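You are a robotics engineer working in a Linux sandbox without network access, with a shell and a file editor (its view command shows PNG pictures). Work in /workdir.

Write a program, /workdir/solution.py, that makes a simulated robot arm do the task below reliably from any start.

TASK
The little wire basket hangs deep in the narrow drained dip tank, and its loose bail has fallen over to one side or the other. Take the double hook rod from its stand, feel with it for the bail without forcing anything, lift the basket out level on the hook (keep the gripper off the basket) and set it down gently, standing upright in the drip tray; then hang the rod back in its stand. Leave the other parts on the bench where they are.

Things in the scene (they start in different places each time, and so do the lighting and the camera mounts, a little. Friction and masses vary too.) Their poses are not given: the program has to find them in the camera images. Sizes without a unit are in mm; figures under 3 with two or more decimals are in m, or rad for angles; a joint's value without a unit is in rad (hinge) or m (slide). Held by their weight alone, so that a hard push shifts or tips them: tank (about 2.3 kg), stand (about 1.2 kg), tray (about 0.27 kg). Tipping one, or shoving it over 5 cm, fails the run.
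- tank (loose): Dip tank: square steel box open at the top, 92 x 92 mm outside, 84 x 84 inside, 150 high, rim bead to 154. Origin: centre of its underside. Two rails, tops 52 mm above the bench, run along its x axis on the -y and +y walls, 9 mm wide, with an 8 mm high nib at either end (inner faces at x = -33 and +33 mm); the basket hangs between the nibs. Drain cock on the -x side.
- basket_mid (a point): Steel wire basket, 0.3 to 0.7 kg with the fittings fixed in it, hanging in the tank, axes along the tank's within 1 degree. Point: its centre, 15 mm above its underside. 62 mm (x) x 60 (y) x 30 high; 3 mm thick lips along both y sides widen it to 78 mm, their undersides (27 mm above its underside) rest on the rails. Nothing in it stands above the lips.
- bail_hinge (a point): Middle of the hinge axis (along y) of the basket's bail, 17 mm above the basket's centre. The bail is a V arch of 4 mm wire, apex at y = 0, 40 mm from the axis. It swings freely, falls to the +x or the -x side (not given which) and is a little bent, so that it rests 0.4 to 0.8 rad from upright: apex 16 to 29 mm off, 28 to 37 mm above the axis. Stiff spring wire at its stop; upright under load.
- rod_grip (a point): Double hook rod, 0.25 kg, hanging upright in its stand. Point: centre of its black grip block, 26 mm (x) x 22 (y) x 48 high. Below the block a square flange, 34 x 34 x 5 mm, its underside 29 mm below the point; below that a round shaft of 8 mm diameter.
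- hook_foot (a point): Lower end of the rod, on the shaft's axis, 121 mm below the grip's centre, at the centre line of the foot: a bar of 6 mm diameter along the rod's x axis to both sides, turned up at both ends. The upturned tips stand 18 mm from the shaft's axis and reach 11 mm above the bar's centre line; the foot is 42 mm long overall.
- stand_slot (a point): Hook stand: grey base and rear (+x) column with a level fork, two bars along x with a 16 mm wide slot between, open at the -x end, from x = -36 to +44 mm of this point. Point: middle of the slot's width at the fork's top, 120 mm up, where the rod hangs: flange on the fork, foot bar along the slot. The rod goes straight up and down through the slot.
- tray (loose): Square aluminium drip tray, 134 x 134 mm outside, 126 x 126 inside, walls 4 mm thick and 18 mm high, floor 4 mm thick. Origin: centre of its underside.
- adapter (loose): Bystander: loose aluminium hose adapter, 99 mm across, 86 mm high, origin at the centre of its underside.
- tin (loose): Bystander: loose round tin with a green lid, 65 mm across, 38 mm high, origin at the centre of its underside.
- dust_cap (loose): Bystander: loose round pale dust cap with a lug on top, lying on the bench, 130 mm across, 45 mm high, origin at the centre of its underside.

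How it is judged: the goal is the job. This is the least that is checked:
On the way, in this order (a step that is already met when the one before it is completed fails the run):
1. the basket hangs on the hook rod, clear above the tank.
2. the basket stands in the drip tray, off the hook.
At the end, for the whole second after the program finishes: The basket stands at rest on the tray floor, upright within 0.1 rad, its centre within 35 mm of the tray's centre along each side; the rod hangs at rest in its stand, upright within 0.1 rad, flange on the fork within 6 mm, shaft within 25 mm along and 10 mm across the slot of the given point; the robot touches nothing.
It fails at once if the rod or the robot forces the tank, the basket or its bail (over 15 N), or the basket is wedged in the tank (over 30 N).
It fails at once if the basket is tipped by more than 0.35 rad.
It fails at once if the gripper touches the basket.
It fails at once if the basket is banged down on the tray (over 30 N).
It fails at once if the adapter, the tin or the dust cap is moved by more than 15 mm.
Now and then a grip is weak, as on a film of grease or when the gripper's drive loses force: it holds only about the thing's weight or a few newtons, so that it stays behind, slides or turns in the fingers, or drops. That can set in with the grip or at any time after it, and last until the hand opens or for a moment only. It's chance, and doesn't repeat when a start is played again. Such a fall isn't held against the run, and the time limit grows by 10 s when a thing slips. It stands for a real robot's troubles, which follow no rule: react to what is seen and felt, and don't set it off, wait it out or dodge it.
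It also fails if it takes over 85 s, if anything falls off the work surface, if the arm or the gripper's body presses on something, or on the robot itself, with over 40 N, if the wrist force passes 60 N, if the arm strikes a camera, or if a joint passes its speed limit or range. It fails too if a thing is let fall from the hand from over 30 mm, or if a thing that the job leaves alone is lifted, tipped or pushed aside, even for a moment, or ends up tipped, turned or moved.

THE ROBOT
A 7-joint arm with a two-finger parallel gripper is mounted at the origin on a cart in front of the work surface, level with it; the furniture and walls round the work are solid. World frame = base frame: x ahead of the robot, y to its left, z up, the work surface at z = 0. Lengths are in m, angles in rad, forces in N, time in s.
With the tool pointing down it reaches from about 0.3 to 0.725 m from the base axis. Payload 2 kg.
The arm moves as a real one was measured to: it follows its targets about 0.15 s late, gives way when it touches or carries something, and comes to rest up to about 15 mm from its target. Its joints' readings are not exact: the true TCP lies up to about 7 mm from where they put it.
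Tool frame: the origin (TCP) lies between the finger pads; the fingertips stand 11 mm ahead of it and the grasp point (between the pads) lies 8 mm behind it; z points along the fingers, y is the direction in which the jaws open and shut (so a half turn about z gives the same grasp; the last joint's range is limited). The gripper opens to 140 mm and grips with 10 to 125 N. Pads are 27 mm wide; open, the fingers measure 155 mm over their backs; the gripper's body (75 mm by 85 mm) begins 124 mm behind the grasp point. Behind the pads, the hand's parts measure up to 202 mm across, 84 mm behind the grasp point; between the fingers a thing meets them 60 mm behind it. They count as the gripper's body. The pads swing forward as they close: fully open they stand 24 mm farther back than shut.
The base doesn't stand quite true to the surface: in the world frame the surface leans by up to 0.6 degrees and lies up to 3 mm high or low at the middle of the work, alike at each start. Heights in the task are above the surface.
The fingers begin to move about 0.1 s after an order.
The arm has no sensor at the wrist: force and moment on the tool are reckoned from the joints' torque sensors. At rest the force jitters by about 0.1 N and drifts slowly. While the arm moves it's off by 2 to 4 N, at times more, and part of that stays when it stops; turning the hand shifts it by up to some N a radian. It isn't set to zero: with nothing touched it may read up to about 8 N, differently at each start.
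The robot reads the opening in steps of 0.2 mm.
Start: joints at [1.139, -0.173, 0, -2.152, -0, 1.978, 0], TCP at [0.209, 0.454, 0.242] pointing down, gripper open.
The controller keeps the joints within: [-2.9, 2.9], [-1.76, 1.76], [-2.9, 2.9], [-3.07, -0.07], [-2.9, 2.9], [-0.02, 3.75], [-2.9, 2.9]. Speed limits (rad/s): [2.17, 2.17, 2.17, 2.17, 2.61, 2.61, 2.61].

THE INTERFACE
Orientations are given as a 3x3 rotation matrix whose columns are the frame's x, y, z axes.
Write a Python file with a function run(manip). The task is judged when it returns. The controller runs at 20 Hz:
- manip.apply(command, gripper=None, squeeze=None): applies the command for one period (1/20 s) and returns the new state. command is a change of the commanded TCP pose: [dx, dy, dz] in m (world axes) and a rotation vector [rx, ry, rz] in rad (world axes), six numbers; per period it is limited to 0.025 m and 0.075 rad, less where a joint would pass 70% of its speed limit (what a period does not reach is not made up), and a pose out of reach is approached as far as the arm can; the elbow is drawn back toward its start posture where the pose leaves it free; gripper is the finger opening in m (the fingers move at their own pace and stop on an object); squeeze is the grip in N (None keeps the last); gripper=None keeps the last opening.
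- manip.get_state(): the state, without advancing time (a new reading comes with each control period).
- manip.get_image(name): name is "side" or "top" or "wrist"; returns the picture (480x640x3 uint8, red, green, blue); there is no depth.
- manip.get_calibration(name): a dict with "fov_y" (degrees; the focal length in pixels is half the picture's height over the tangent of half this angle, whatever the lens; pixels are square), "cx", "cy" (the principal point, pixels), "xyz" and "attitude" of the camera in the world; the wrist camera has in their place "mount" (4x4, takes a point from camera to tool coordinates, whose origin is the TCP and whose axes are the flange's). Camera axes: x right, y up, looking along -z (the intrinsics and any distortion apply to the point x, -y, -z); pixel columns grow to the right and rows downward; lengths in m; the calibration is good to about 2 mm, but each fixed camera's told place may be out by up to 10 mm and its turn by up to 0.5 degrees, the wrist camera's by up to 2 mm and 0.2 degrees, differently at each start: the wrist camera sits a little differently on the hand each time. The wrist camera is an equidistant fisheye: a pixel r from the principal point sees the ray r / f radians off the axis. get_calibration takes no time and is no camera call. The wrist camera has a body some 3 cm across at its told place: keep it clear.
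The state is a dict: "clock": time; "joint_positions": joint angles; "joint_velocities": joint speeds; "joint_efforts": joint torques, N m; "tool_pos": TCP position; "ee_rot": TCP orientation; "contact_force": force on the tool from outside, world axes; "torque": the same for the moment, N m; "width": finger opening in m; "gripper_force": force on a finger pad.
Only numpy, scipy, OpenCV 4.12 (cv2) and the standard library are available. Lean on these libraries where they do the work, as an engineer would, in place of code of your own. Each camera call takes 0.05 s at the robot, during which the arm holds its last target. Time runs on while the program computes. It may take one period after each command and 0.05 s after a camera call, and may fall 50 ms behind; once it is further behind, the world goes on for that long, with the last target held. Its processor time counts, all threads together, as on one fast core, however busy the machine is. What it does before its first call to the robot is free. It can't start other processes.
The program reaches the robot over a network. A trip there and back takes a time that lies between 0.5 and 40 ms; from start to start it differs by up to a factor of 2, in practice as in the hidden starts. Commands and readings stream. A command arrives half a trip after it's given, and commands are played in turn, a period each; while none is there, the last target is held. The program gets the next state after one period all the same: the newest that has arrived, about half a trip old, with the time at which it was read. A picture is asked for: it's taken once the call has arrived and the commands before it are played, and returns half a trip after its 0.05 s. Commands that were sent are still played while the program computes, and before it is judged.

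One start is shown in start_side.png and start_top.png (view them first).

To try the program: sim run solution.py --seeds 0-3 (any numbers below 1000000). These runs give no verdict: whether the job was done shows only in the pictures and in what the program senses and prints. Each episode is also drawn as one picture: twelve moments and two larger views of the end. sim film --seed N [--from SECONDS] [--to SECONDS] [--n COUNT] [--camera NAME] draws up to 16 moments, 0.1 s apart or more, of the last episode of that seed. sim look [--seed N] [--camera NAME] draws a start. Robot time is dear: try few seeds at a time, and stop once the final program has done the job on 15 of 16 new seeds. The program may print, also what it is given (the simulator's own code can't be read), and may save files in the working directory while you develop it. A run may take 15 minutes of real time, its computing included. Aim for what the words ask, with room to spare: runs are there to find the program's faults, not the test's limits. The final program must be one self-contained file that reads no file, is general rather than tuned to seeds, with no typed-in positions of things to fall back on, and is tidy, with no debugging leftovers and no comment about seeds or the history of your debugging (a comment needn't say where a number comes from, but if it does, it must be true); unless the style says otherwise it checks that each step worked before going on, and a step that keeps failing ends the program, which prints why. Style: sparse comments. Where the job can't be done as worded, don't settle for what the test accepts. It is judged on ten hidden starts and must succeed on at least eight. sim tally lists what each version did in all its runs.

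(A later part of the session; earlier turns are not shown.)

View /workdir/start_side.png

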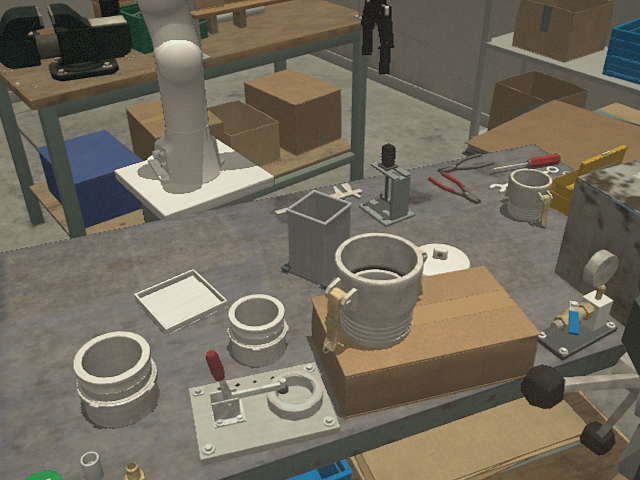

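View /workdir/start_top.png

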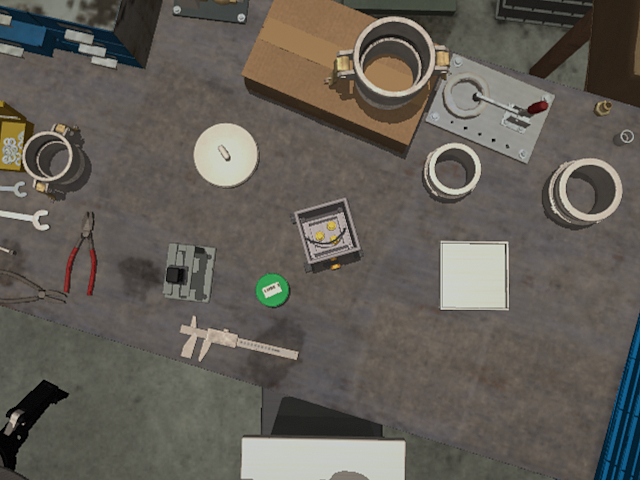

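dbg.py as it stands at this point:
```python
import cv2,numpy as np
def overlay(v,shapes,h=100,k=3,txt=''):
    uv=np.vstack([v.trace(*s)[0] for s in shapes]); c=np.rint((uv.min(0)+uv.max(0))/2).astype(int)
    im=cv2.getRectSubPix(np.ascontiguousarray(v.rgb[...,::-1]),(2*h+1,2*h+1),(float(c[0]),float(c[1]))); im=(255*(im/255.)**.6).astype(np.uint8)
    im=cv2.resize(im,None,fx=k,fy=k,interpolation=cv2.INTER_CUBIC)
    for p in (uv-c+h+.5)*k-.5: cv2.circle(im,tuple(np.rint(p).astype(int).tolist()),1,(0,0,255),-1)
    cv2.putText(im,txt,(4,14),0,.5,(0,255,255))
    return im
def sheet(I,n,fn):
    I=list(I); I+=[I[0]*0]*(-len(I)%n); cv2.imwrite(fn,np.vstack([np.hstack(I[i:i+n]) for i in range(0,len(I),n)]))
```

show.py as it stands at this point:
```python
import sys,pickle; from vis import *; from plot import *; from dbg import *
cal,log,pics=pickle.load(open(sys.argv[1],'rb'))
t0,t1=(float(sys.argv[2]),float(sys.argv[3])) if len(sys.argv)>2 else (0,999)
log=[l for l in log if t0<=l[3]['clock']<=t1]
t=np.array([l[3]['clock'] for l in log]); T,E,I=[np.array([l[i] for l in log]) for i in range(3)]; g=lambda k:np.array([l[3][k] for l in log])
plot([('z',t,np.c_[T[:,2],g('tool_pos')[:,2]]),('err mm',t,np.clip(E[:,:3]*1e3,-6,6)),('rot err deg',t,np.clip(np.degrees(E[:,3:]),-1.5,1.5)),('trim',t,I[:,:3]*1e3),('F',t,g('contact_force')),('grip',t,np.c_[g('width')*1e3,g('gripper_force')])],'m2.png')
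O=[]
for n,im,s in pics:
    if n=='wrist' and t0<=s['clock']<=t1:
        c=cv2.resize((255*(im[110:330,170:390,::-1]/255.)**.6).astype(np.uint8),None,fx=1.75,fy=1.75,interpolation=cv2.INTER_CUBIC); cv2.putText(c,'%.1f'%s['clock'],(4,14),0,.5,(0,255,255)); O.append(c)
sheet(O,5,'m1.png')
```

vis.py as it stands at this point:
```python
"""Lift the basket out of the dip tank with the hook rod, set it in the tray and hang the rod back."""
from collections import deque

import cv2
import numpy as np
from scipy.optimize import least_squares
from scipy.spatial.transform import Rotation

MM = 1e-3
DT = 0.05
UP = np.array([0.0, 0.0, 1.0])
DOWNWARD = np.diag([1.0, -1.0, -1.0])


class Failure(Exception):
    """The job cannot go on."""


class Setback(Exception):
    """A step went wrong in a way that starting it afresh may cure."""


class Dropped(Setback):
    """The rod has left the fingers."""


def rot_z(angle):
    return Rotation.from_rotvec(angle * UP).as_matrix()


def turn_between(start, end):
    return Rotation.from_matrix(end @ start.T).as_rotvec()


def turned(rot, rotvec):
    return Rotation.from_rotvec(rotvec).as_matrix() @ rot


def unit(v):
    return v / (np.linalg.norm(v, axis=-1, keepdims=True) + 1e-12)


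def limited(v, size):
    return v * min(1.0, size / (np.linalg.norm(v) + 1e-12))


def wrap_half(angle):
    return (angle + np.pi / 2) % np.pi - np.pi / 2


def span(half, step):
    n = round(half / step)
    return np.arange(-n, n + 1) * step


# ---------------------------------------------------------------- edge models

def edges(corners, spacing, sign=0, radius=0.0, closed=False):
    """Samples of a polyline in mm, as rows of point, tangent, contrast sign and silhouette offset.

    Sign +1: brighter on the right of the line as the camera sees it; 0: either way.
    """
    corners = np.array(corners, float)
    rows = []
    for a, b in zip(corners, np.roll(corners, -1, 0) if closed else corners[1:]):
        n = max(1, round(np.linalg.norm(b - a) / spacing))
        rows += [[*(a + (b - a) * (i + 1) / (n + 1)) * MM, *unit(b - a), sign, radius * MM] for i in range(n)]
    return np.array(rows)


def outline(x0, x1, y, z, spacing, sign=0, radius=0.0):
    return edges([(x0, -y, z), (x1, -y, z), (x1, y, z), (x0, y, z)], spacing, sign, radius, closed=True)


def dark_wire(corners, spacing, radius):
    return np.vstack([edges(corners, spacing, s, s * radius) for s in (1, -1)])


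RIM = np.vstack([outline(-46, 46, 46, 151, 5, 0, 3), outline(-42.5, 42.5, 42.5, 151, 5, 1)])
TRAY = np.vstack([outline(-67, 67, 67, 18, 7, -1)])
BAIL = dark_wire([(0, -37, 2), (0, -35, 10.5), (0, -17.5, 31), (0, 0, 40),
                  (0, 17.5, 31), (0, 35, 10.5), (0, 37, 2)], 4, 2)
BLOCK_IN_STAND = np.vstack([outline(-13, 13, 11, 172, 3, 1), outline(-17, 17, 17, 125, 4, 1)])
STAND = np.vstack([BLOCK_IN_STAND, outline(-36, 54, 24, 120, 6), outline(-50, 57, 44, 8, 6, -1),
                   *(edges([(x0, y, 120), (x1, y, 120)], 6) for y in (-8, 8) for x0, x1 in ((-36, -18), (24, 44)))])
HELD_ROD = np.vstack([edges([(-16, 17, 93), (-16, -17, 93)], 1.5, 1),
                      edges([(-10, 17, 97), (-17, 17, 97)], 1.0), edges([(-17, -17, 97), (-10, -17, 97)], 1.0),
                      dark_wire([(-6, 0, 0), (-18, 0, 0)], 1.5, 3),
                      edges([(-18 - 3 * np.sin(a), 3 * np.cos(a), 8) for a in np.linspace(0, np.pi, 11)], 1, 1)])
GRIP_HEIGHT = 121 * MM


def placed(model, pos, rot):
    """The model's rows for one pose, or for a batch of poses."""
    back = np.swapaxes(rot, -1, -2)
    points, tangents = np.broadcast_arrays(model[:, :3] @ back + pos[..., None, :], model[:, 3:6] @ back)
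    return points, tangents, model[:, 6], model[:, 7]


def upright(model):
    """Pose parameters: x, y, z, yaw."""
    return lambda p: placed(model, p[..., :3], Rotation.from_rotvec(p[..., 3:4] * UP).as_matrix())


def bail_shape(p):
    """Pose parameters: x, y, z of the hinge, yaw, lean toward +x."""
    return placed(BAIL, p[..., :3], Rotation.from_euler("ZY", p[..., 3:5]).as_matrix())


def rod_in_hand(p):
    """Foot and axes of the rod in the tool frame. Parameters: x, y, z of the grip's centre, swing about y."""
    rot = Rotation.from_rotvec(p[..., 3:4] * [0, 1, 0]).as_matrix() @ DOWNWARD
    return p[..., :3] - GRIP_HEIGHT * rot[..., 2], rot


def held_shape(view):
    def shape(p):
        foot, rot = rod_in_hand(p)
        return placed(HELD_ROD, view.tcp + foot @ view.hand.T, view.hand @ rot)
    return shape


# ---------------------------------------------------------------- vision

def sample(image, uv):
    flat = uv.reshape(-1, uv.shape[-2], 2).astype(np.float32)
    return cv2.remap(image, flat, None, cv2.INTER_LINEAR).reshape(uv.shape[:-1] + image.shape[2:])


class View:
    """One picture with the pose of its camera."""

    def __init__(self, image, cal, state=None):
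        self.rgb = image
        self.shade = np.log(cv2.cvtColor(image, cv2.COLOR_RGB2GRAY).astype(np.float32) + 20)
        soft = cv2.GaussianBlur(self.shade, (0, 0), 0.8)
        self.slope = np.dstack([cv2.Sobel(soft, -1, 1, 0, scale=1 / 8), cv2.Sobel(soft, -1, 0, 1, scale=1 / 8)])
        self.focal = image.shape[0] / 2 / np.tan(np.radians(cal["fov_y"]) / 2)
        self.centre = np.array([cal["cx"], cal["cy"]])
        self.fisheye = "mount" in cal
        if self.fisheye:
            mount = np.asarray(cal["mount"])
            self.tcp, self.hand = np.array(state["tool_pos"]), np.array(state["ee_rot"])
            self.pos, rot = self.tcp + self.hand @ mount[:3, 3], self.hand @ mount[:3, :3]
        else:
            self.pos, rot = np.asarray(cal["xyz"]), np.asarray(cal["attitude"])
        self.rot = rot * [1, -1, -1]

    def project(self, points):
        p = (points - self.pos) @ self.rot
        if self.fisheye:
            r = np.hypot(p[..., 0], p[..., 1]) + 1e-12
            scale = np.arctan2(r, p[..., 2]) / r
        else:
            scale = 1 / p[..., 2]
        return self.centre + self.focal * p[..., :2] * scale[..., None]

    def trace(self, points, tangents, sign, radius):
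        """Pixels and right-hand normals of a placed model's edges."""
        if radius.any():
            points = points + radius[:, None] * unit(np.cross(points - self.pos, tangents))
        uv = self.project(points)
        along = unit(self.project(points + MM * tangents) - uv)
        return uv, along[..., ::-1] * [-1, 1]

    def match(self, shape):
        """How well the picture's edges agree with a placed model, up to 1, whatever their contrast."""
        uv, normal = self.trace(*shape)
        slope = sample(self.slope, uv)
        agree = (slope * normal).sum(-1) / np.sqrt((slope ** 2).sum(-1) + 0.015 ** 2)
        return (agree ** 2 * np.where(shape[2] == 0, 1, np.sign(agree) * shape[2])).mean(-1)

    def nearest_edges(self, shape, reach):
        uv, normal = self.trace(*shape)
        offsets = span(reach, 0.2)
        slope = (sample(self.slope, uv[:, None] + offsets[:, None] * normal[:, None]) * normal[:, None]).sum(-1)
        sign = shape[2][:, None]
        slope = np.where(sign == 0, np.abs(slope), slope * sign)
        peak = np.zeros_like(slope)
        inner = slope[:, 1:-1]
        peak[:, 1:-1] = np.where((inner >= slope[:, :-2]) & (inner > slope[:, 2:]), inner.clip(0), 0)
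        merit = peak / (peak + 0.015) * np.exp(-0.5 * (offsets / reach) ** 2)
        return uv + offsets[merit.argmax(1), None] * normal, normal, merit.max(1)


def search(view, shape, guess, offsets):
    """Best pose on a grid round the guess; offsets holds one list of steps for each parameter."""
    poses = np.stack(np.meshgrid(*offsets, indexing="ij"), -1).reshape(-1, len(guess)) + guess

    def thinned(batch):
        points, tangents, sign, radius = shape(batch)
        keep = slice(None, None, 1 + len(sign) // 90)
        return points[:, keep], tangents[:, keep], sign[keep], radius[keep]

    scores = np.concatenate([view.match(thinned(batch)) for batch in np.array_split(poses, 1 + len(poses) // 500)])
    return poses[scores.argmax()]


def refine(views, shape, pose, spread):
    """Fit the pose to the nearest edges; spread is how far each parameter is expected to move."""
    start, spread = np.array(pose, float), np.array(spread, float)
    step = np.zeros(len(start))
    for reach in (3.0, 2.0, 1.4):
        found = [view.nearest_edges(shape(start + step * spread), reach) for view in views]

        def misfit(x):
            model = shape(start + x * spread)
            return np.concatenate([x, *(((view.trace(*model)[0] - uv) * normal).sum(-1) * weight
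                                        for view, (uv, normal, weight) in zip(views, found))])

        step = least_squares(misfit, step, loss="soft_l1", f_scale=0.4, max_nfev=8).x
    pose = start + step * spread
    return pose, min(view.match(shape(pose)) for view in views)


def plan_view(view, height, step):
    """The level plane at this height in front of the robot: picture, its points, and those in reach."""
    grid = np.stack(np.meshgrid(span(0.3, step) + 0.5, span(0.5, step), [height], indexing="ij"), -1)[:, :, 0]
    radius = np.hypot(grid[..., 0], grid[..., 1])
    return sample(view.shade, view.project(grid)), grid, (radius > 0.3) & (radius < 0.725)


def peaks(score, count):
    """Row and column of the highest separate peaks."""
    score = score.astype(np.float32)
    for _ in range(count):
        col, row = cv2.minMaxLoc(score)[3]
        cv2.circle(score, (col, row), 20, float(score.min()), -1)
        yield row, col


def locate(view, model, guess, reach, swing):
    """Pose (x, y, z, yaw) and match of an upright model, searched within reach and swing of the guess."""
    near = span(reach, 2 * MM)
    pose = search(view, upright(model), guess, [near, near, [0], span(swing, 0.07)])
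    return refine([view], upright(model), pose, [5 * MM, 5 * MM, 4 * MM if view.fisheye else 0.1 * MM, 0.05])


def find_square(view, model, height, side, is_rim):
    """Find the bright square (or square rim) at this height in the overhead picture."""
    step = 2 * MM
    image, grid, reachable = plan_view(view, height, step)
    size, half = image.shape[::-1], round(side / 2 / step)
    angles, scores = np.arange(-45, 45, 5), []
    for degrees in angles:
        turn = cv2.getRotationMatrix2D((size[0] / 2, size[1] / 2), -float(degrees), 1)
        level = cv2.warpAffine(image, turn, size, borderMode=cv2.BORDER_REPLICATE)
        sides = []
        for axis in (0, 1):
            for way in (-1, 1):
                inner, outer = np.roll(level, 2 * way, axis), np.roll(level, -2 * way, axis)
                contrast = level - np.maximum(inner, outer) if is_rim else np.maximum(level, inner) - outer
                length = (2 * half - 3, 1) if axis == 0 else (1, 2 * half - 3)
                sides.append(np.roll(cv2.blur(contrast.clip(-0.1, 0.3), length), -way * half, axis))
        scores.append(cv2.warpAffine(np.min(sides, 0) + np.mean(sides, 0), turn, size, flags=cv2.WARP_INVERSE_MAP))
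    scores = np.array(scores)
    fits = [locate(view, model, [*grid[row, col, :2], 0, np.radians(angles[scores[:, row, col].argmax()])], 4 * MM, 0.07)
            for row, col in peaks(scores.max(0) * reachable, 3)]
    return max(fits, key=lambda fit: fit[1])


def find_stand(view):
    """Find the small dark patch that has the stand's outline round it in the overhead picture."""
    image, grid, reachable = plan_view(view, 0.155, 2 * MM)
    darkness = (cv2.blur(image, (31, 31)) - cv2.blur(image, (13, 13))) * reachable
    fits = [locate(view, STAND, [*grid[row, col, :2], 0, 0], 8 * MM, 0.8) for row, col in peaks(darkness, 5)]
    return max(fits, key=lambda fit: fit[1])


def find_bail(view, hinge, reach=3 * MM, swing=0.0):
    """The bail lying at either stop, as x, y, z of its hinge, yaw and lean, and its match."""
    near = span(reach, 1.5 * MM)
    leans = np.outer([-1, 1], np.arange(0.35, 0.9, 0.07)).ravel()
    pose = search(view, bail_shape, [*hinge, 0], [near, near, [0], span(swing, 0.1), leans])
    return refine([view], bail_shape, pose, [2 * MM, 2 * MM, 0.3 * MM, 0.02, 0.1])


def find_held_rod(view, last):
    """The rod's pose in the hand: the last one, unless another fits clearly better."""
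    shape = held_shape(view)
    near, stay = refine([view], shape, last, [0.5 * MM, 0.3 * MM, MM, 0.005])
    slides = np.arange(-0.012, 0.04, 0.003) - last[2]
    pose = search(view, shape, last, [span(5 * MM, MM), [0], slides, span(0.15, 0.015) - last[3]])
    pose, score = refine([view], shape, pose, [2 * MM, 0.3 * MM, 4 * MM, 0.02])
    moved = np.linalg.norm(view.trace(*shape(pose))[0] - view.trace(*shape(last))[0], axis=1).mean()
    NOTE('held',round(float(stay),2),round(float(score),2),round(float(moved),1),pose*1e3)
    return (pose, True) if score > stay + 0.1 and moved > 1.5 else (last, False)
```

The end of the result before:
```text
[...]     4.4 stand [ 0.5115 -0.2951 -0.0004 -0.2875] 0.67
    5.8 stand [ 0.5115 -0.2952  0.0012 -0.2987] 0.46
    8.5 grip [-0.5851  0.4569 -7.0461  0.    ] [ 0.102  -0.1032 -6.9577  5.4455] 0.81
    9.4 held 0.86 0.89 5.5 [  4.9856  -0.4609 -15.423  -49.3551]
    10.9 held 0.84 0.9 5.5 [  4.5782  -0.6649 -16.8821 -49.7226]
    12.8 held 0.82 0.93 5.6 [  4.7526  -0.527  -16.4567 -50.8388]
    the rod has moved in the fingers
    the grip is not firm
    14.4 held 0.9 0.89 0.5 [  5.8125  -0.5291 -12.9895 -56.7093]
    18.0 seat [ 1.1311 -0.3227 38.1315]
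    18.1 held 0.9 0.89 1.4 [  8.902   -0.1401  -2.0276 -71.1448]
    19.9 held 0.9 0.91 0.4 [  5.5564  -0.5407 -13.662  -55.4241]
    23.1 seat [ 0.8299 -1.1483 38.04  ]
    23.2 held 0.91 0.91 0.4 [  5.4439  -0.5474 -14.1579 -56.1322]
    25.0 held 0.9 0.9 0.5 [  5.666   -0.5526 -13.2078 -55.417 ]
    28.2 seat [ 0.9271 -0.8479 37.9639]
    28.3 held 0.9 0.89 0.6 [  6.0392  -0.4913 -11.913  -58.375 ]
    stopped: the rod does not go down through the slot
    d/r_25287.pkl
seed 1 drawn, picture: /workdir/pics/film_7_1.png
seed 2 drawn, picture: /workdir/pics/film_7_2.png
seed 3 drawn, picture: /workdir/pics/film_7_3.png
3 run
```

```bash
cd /workdir; mkdir -p keep; cp d/r_19921.pkl keep/a1.pkl; cp d/r_27384.pkl keep/a2.pkl; cp d/r_25287.pkl keep/a3.pkl; cp d/good0.pkl keep/a0.pkl
cat > t9.py <<'E'
import pickle; from vis import *; from dbg import *
O=[]
for f,idx in(('a1',(0,2,3,4,5,10)),('a2',(0,2,3,4)),('a3',(0,3))):
    cal,log,pics=pickle.load(open(f'keep/{f}.pkl','rb')); P=[p for p in pics if p[0]=='wrist' and p[2]['width']<.03]
    for i in idx:
        im=P[i][1][200:325,245:325,::-1]; im=cv2.resize((255*(im/255.)**.5).astype(np.uint8),None,fx=4,fy=4,interpolation=cv2.INTER_CUBIC); O.append(im)
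sheet(O,6,'m1.png')
E
python3 t9.py; python3 show.py keep/a1.pkl 0 25 2>&1; python3 t9.py
```

View /workdir/m1.png

View /workdir/m2.png

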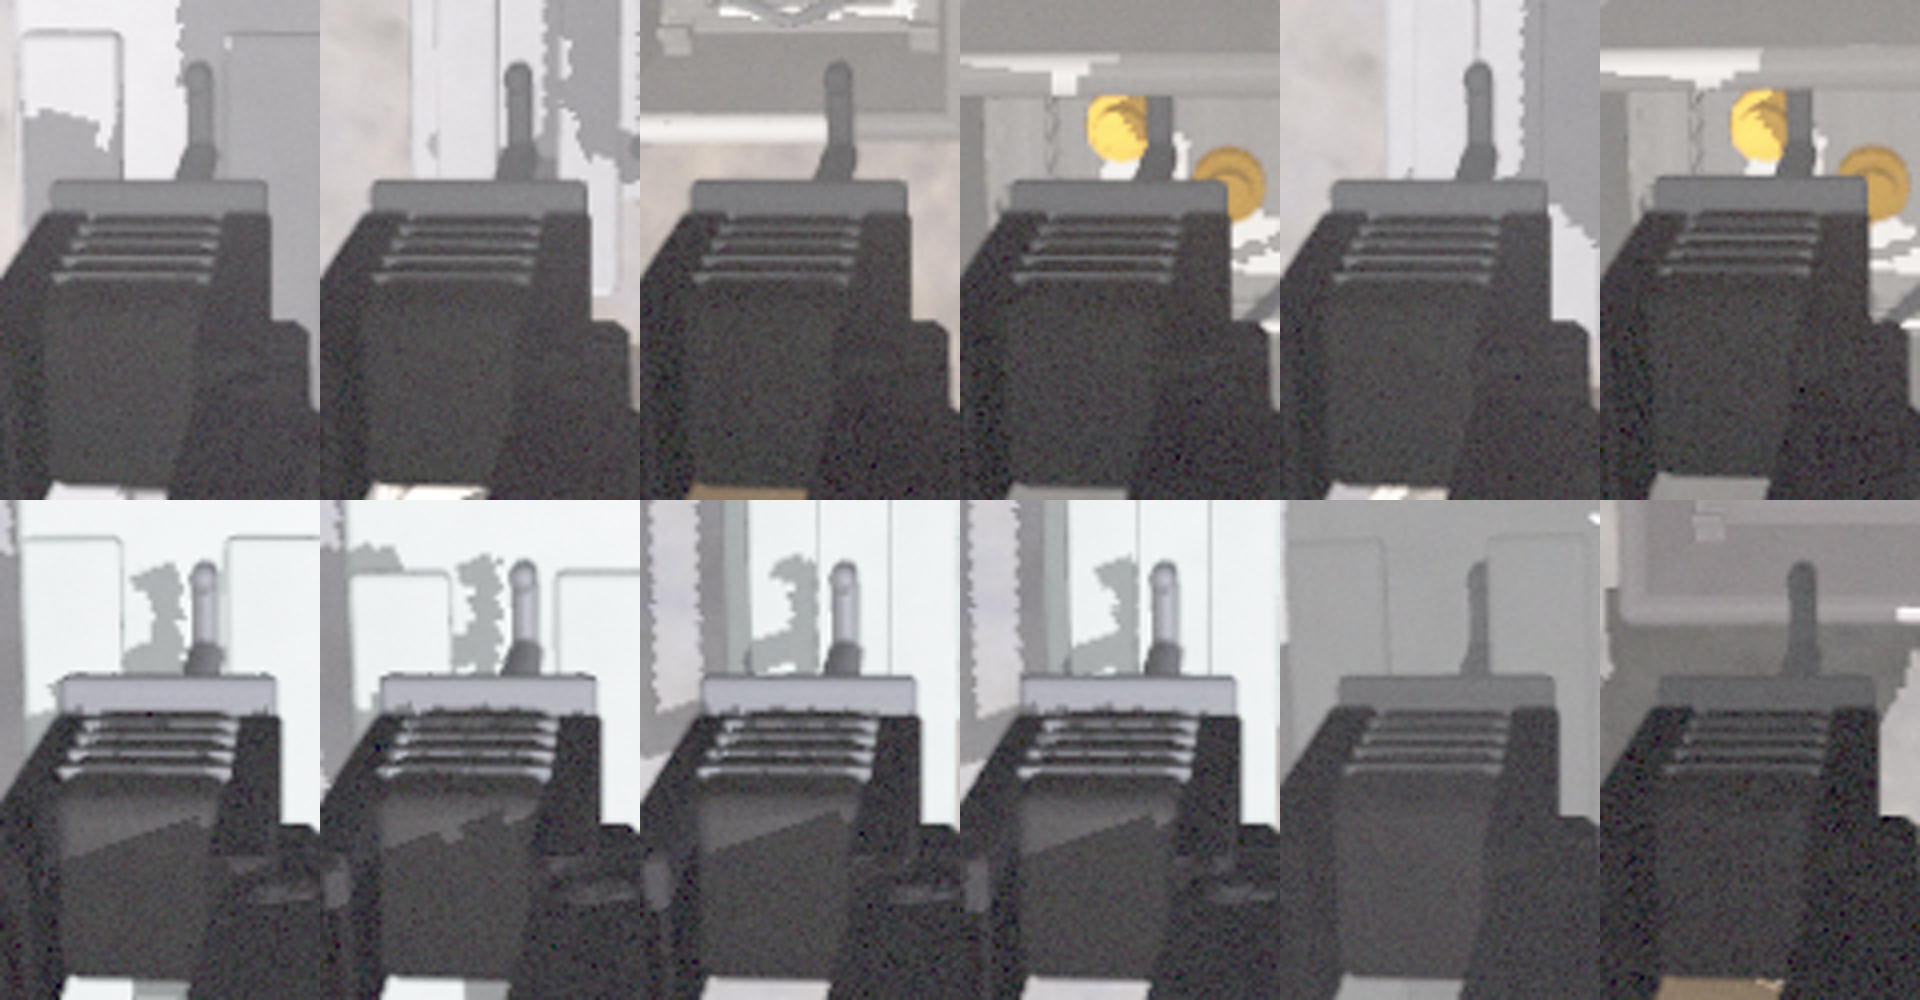

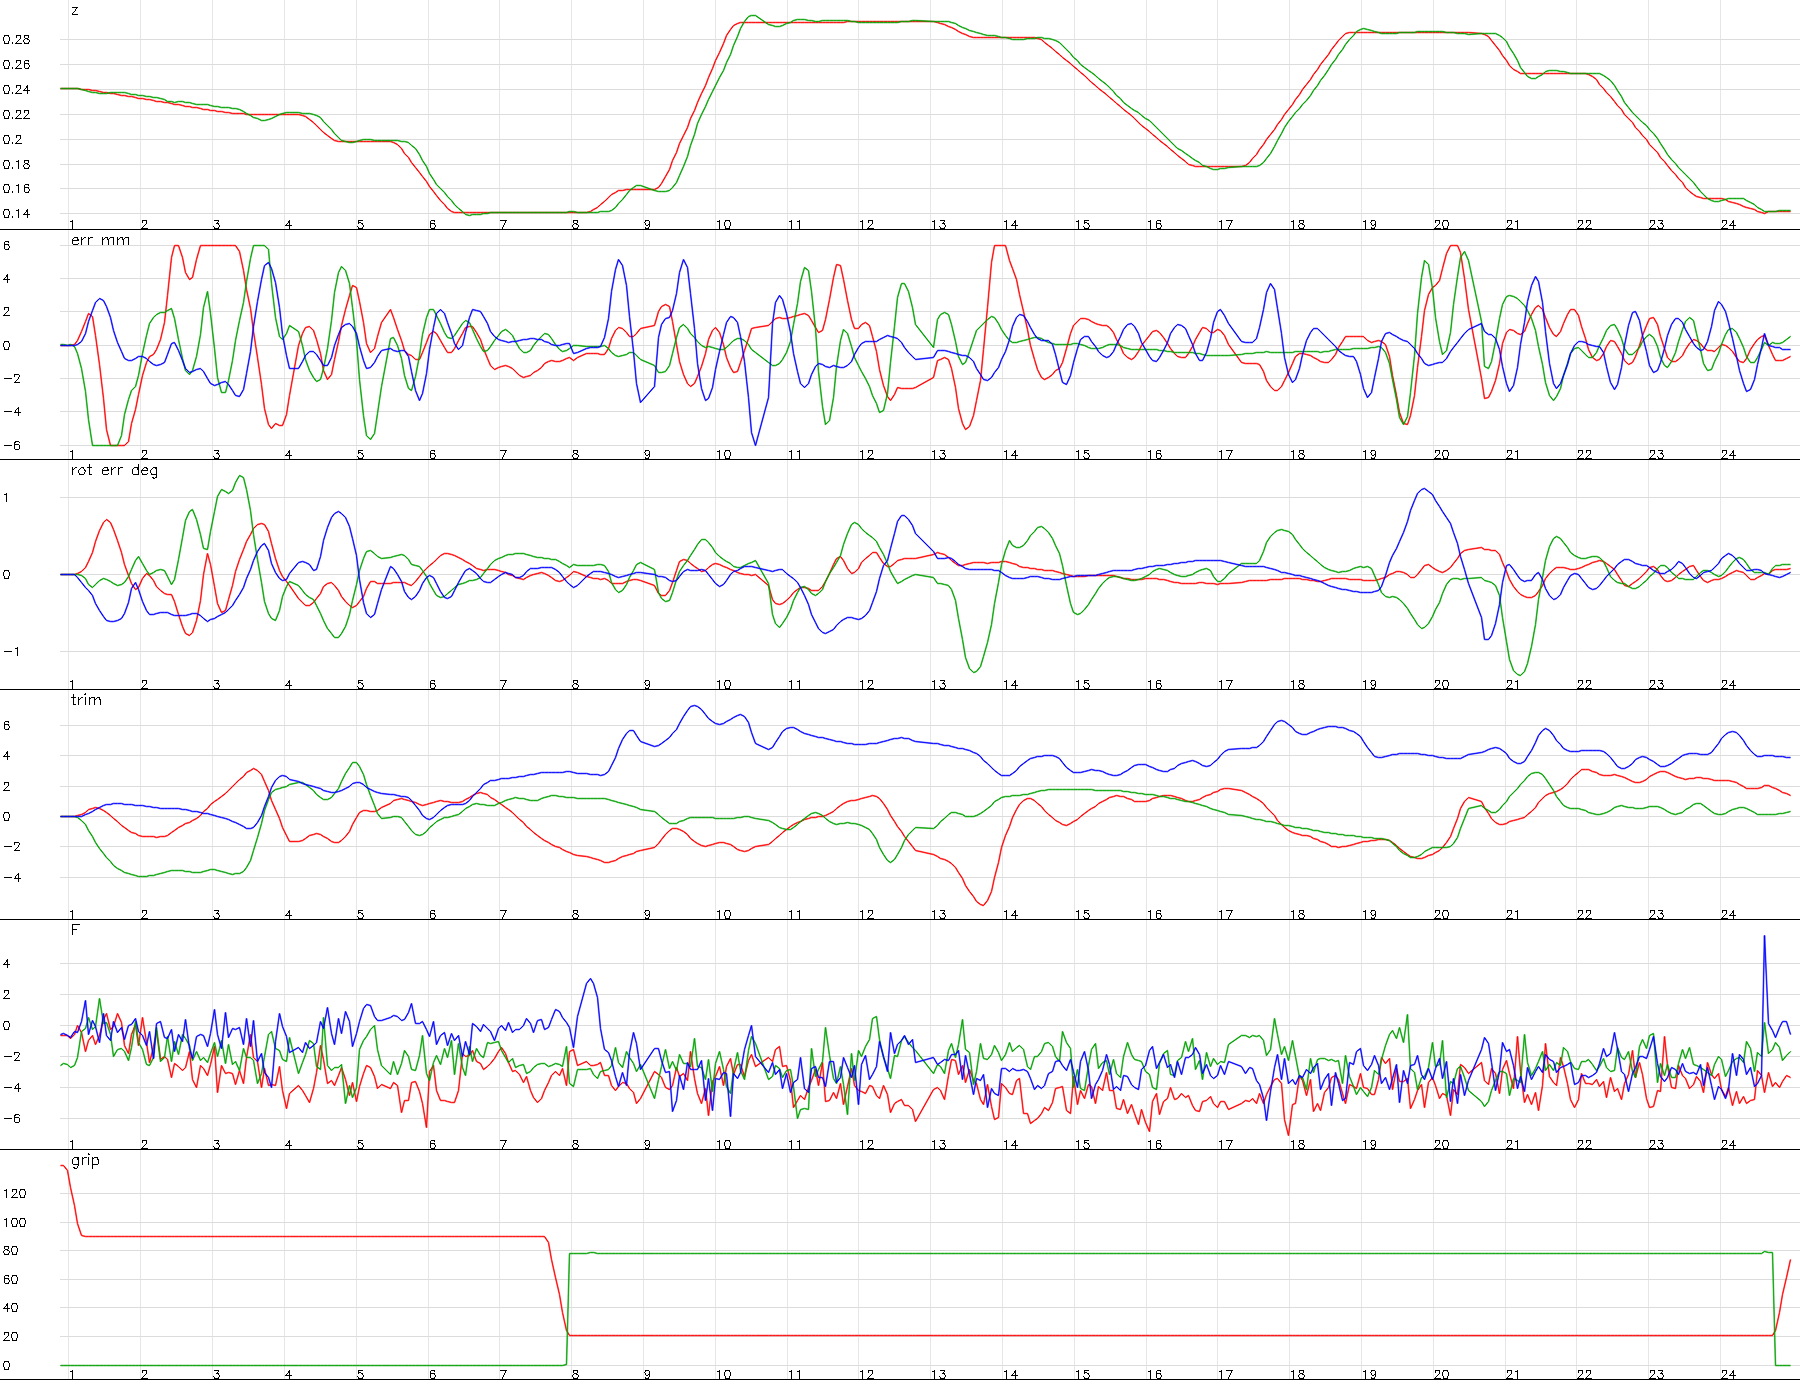

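```bash
cd /workdir; python3 - <<'E'
s=open('vis.py').read()
a=s.index('HELD_ROD =');b=s.index('GRIP_HEIGHT')
s=s[:a]+'''HELD_GRIP = np.vstack([edges([(-16, 17, 93), (-16, -17, 93)], 2, 1),
                       edges([(-10, 17, 97), (-16, 17, 97)], 1.2), edges([(-16, -17, 97), (-10, -17, 97)], 1.2),
                       edges([(-12, 9, 97), (-12, -9, 97)], 2, 1), edges([(13, -9, 144), (13, 9, 144)], 1, 1)])
HELD_ROD = np.vstack([HELD_GRIP, dark_wire([(-6, 0, 0), (-18, 0, 0)], 2, 3),
                      edges([(-18 - 3 * np.sin(a), 3 * np.cos(a), 8) for a in np.linspace(0, np.pi, 13)], 1, 1)])
'''+s[b:]
s=s.replace("def held_shape(view):","def held_shape(view, model=HELD_ROD):").replace("placed(HELD_ROD, view","placed(model, view")
open('vis.py','w').write(s)
E
cat > t10.py <<'E'
import pickle; from vis import *; from dbg import *
np.set_printoptions(precision=2,suppress=True,linewidth=200)
O=[];S=[]
for f,g,st in(('a0',[-.001,0,-.0067,0],[.4986,-.2379,0,.175]),('a1',[-.0005,0,-.0068,0],[.498,-.268,0,.28]),('a2',[-.0008,0,-.0068,0],[.4805,-.2586,0,-.356]),('a3',[-.0006,0,-.007,0],[.5115,-.295,0,-.29])):
    cal,log,pics=pickle.load(open(f'keep/{f}.pkl','rb')); P=[View(p[1],cal['wrist'],p[2]) for p in pics if p[0]=='wrist' and p[2]['width']<.03]
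    v=P[0]; sh=held_shape(v); p=search(v,sh,g,[span(.003,.001),span(.003,.001),[0],span(.024,.008)]); p,sc=refine([v],sh,p,[.002,.002,.0003,.015]); print(f,p*1e3,sc)
    uv,n=v.trace(*sh(p)); e,_,w=v.nearest_edges(sh(p),2.5); print(((e-uv)*n).sum(1).round(1))
    O.append(overlay(v,[sh(p)],58,4))
    V=[View(p[1],cal['wrist'],p[2]) for p in pics[1:3]]
    for v in V:
        p,sc=locate(v,STAND,st,.01,.07); q,s2=locate(v,BLOCK_IN_STAND,p,.006,.07); print('  ',p*1e3,round(sc,2),(q-p)*1e3,round(s2,2)); S.append(overlay(v,[upright(STAND)(p)],77,3))
sheet([cv2.resize(o,(465,465)) for o in O]+S,4,'m1.png')
E
python3 t10.py
```

View /workdir/m1.png

```text
a0 [-0.39 -0.33 -6.73 -8.26] 0.906347313526166
[ 0.6  0.6  0.6  0.6  0.6 -2.4 -2.4  0.6  0.6  0.6  0.6  0.6  0.6  0.6  0.6  0.6  0.6  0.6  0.6  0.6  0.6  0.6 -1.  -1.  -1.  -0.8 -0.8 -0.6 -0.6 -0.6 -0.6 -0.6 -0.6 -0.6 -0.6 -0.6 -0.6  0.2  0.2
  0.2  0.2  0.2  0.2  0.2  0.   0.   0.   0.   0.   0.   0.   0.   0.   0.  -0.6 -0.6 -0.6 -0.6 -0.6 -0.6 -0.6 -0.6 -0.6 -0.6 -0.6 -0.6  0.  -0.6 -0.2 -0.2  0.  -0.2 -0.2  0.   0.  -0.2  0.   0. ]
   [ 498.74 -240.04    3.88  178.8 ] 0.59 [ -0.38   2.37  -2.28 -17.84] 0.97
   [ 499.21 -237.9    -1.23  177.68] 0.61 [  0.23   0.22   0.43 -22.18] 0.77
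a1 [  1.58   0.95  -6.83 -14.24] 0.8152303035671251
[ 0.4  0.6  0.6  0.6 -2.4 -2.4 -2.4  0.6  0.4  0.4  0.4  0.4  0.6  0.4  0.4  0.4  0.4  0.6  0.6  0.6  0.6  0.6  0.   0.   0.2  2.2 -2.4 -0.8 -0.6 -0.6 -0.8 -0.8 -0.8 -0.8 -0.8 -0.8 -0.2 -0.2 -0.2
 -0.4 -0.4 -0.4 -0.4  0.4  0.4  0.4  0.4  0.4  0.4  0.4  0.4  1.4  2.2 -2.4 -0.2 -0.2  0.   0.   0.   0.  -0.2 -0.2 -0.2 -0.2 -2.  -1.2  0.6  0.   0.   0.  -0.4 -0.6 -0.6 -0.4  0.   1.2  0.6  0.4]
   [ 498.17 -267.85   -1.97  286.98] 0.41 [-0.15  0.91  2.1  20.34] 0.62
   [ 497.89 -269.      0.43  273.52] 0.56 [ 1.46  0.71 -0.1   8.74] 0.74
a2 [ 0.62 -0.17 -6.84 -1.29] 0.8026689175906158
[ 0.6  0.6  0.6  0.6  1.6 -2.4 -2.4  1.6  1.4  1.4  1.4  1.4  0.6  0.6  0.6  1.4  0.6  0.8  0.8  0.8  0.8  0.8  0.8  0.8  0.8  0.   0.  -0.8 -0.8 -0.8 -0.8 -0.8 -0.8 -0.8 -0.8 -0.8 -0.2 -0.2 -0.4
 -0.4 -0.4 -0.4 -0.4 -0.4  0.4  0.4  0.4  0.4  0.4  0.4  0.4  0.2  0.2  0.4 -0.4 -0.4 -0.4 -0.4 -0.2 -0.2  0.4  0.4 -0.4 -0.4 -0.4 -0.4  0.4  0.6  0.2  0.6  0.2  0.  -0.2  0.  -0.4 -0.6 -0.4 -0.2]
   [ 480.37 -258.58   -1.08 -356.09] 0.75 [  0.46   0.72  -1.41 -33.13] 0.95
   [ 482.91 -258.92   -2.4  -369.31] 0.64 [  5.58  -1.71   2.83 -19.67] 0.69
a3 [ 0.37 -0.15 -7.02  0.97] 0.843522798198053
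[ 0.2  0.4  0.4  0.4  0.4  1.2 -2.4  0.4  0.4  0.2  0.2  0.2  0.2  0.2  0.2  0.2  0.2  0.8  0.8  0.   0.   0.  -0.4 -0.2 -0.2  0.8  2.  -1.  -1.  -1.  -1.  -1.  -1.  -1.  -1.  -1.   0.   0.   0.
  0.   0.   0.   0.   0.  -0.2 -0.2 -0.2 -0.2  0.6  0.6 -0.2 -0.2 -0.4  0.6 -2.4 -2.4 -2.4 -2.4 -2.4 -2.4 -0.6 -0.6 -0.4 -0.4 -1.4 -1.4 -2.4 -2.  -1.6 -1.2 -0.4  0.   0.   0.  -0.2 -0.2  0.  -0.2]
   [ 511.42 -295.09   -0.13 -295.98] 0.67 [-0.02  0.09 -0.08 -4.93] 0.97
   [ 512.79 -296.      1.51 -295.55] 0.5 [  0.31   0.25  -0.39 -23.21] 0.73
```

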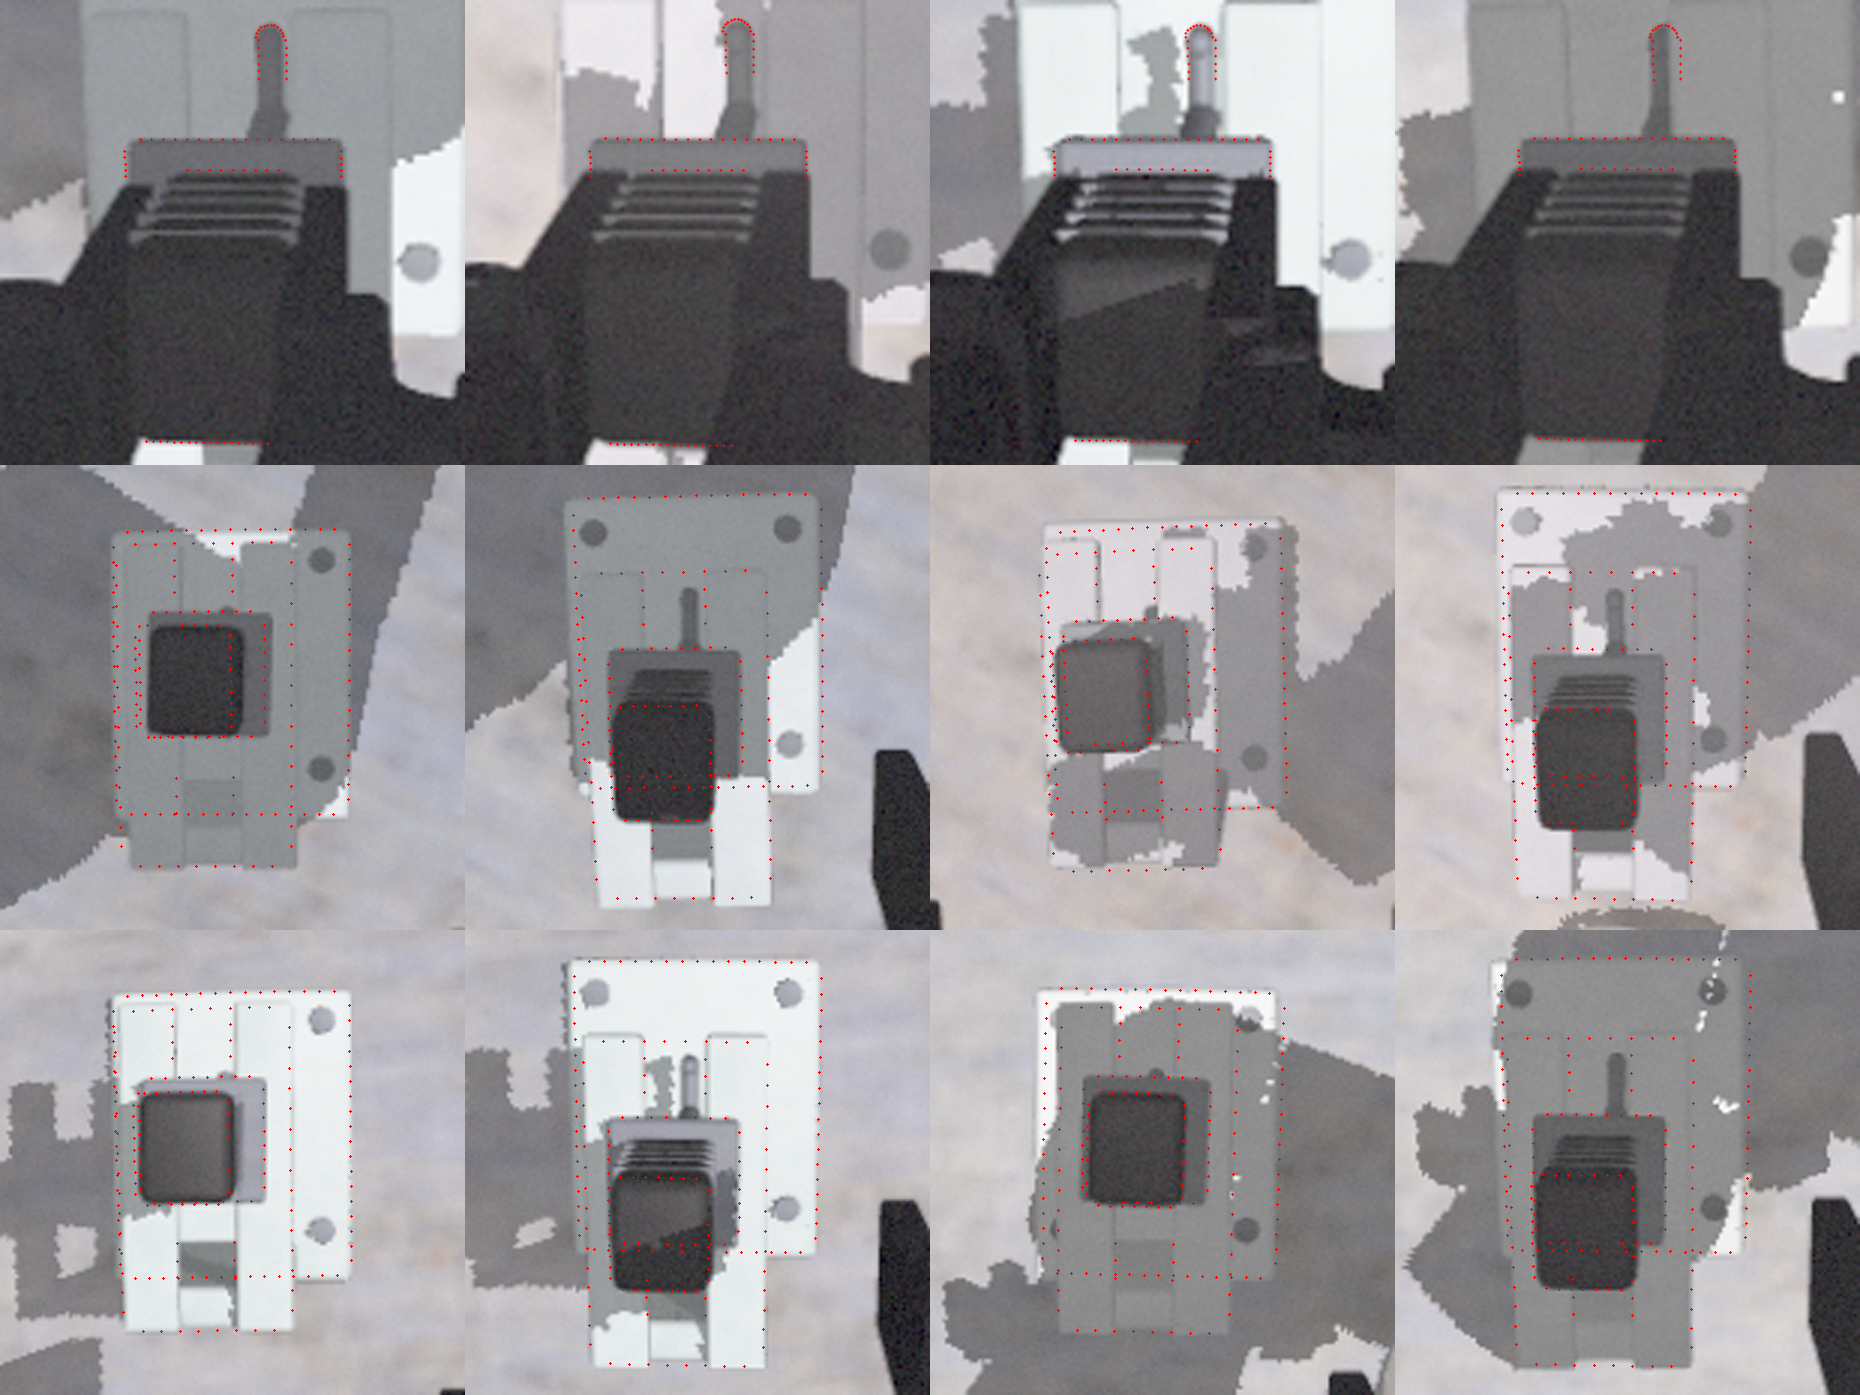

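```bash
cd /workdir; cat > t11.py <<'E'
import pickle; from vis import *; from dbg import *
np.set_printoptions(precision=1,suppress=True,linewidth=200)
def rect(x0,x1,y,z,n,sign):
    c=np.array([(x0,-y,z),(x1,-y,z),(x1,y,z),(x0,y,z)]);return np.vstack([line(a,b,n,sign) for a,b in zip(c,np.roll(c,-1,0))])
def line(a,b,n,sign):
    a,b=np.array(a,float),np.array(b,float); return np.array([[*(a+(b-a)*(i+1)/(n+1))*MM,*unit(b-a),sign,0] for i in range(n)])
def circ(x,y,z,r): return np.array([[*np.array([x+r*np.cos(a),y+r*np.sin(a),z])*MM,-np.sin(a),np.cos(a),0,1,0] for a in np.arange(8)*np.pi/4])
def model(d):
    bx0,bx1,by,fx0,fx1,fy,c0,c1,cy,r,rx,ry,kx,ky=d
    M=[rect(bx0,bx1,by,8,12,0),rect(fx0,fx1,fy,120,10,0),*(line((x0,y,120),(x1,y,120),4,0) for y in(-8,8) for x0,x1 in((-36,-18),(24,44))),*(circ(x,y,10,r) for x in(c0,c1) for y in(-cy,cy))]
    R=np.vstack([rect(-kx,kx,ky,172,7,1),rect(-17,17,17,124.5,8,0)]);R[:,:2]+=np.array([rx,ry])*MM
    return np.vstack(M+[R])
sh=lambda p:placed(model(p[6:]),p[:3],Rotation.from_euler('ZYX',p[3:6]).as_matrix())
S=[]
for f,st in(('a0',[.4986,-.2379,0,.175]),('a1',[.498,-.268,0,.28]),('a2',[.4805,-.2586,-.001,-.356]),('a3',[.5115,-.295,0,-.295])):
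    cal,log,pics=pickle.load(open(f'keep/{f}.pkl','rb')); V=[View(p[1],cal['wrist'],p[2]) for p in pics[1:3]]
    p=np.r_[st,0,0,-50,58,44,-37,54,24,-40,39,34,4.5,0,0,13,11]
    for i in range(2): p,sc=refine(V,sh,p,[.004]*3+[.03]*3+[3]*14)
    print(p[:6]*1e3,p[6:],round(sc,2)); S+=[overlay(v,[sh(p)],77,3) for v in V]
sheet(S,4,'m1.png')
E
python3 t11.py
```

View /workdir/m1.png

```text
[ 500.1 -240.1    2.5  176.9   -7.8  -22.8] [-50.7  58.   44.3 -36.7  54.9  23.9 -38.8  38.8  34.1   4.7  -0.2  -0.7  13.   11.1] 0.71
[ 498.1 -270.1    3.7  277.2  -15.8  -18.5] [-50.4  55.7  43.5 -35.7  54.2  23.9 -40.   37.6  33.9   5.2   2.9  -1.3  13.3  10.9] 0.57
[ 481.2 -259.2    7.6 -361.4  -20.5  -13. ] [-49.5  55.8  43.3 -36.1  53.3  22.7 -38.4  37.8  33.1   4.8   1.6   0.1  12.9  10.7] 0.73
[ 511.7 -297.9    7.2 -279.1  -16.7  -15.5] [-49.8  56.5  43.6 -36.1  53.3  23.4 -38.9  38.   33.6   4.7   1.    0.6  13.   10.8] 0.68
```

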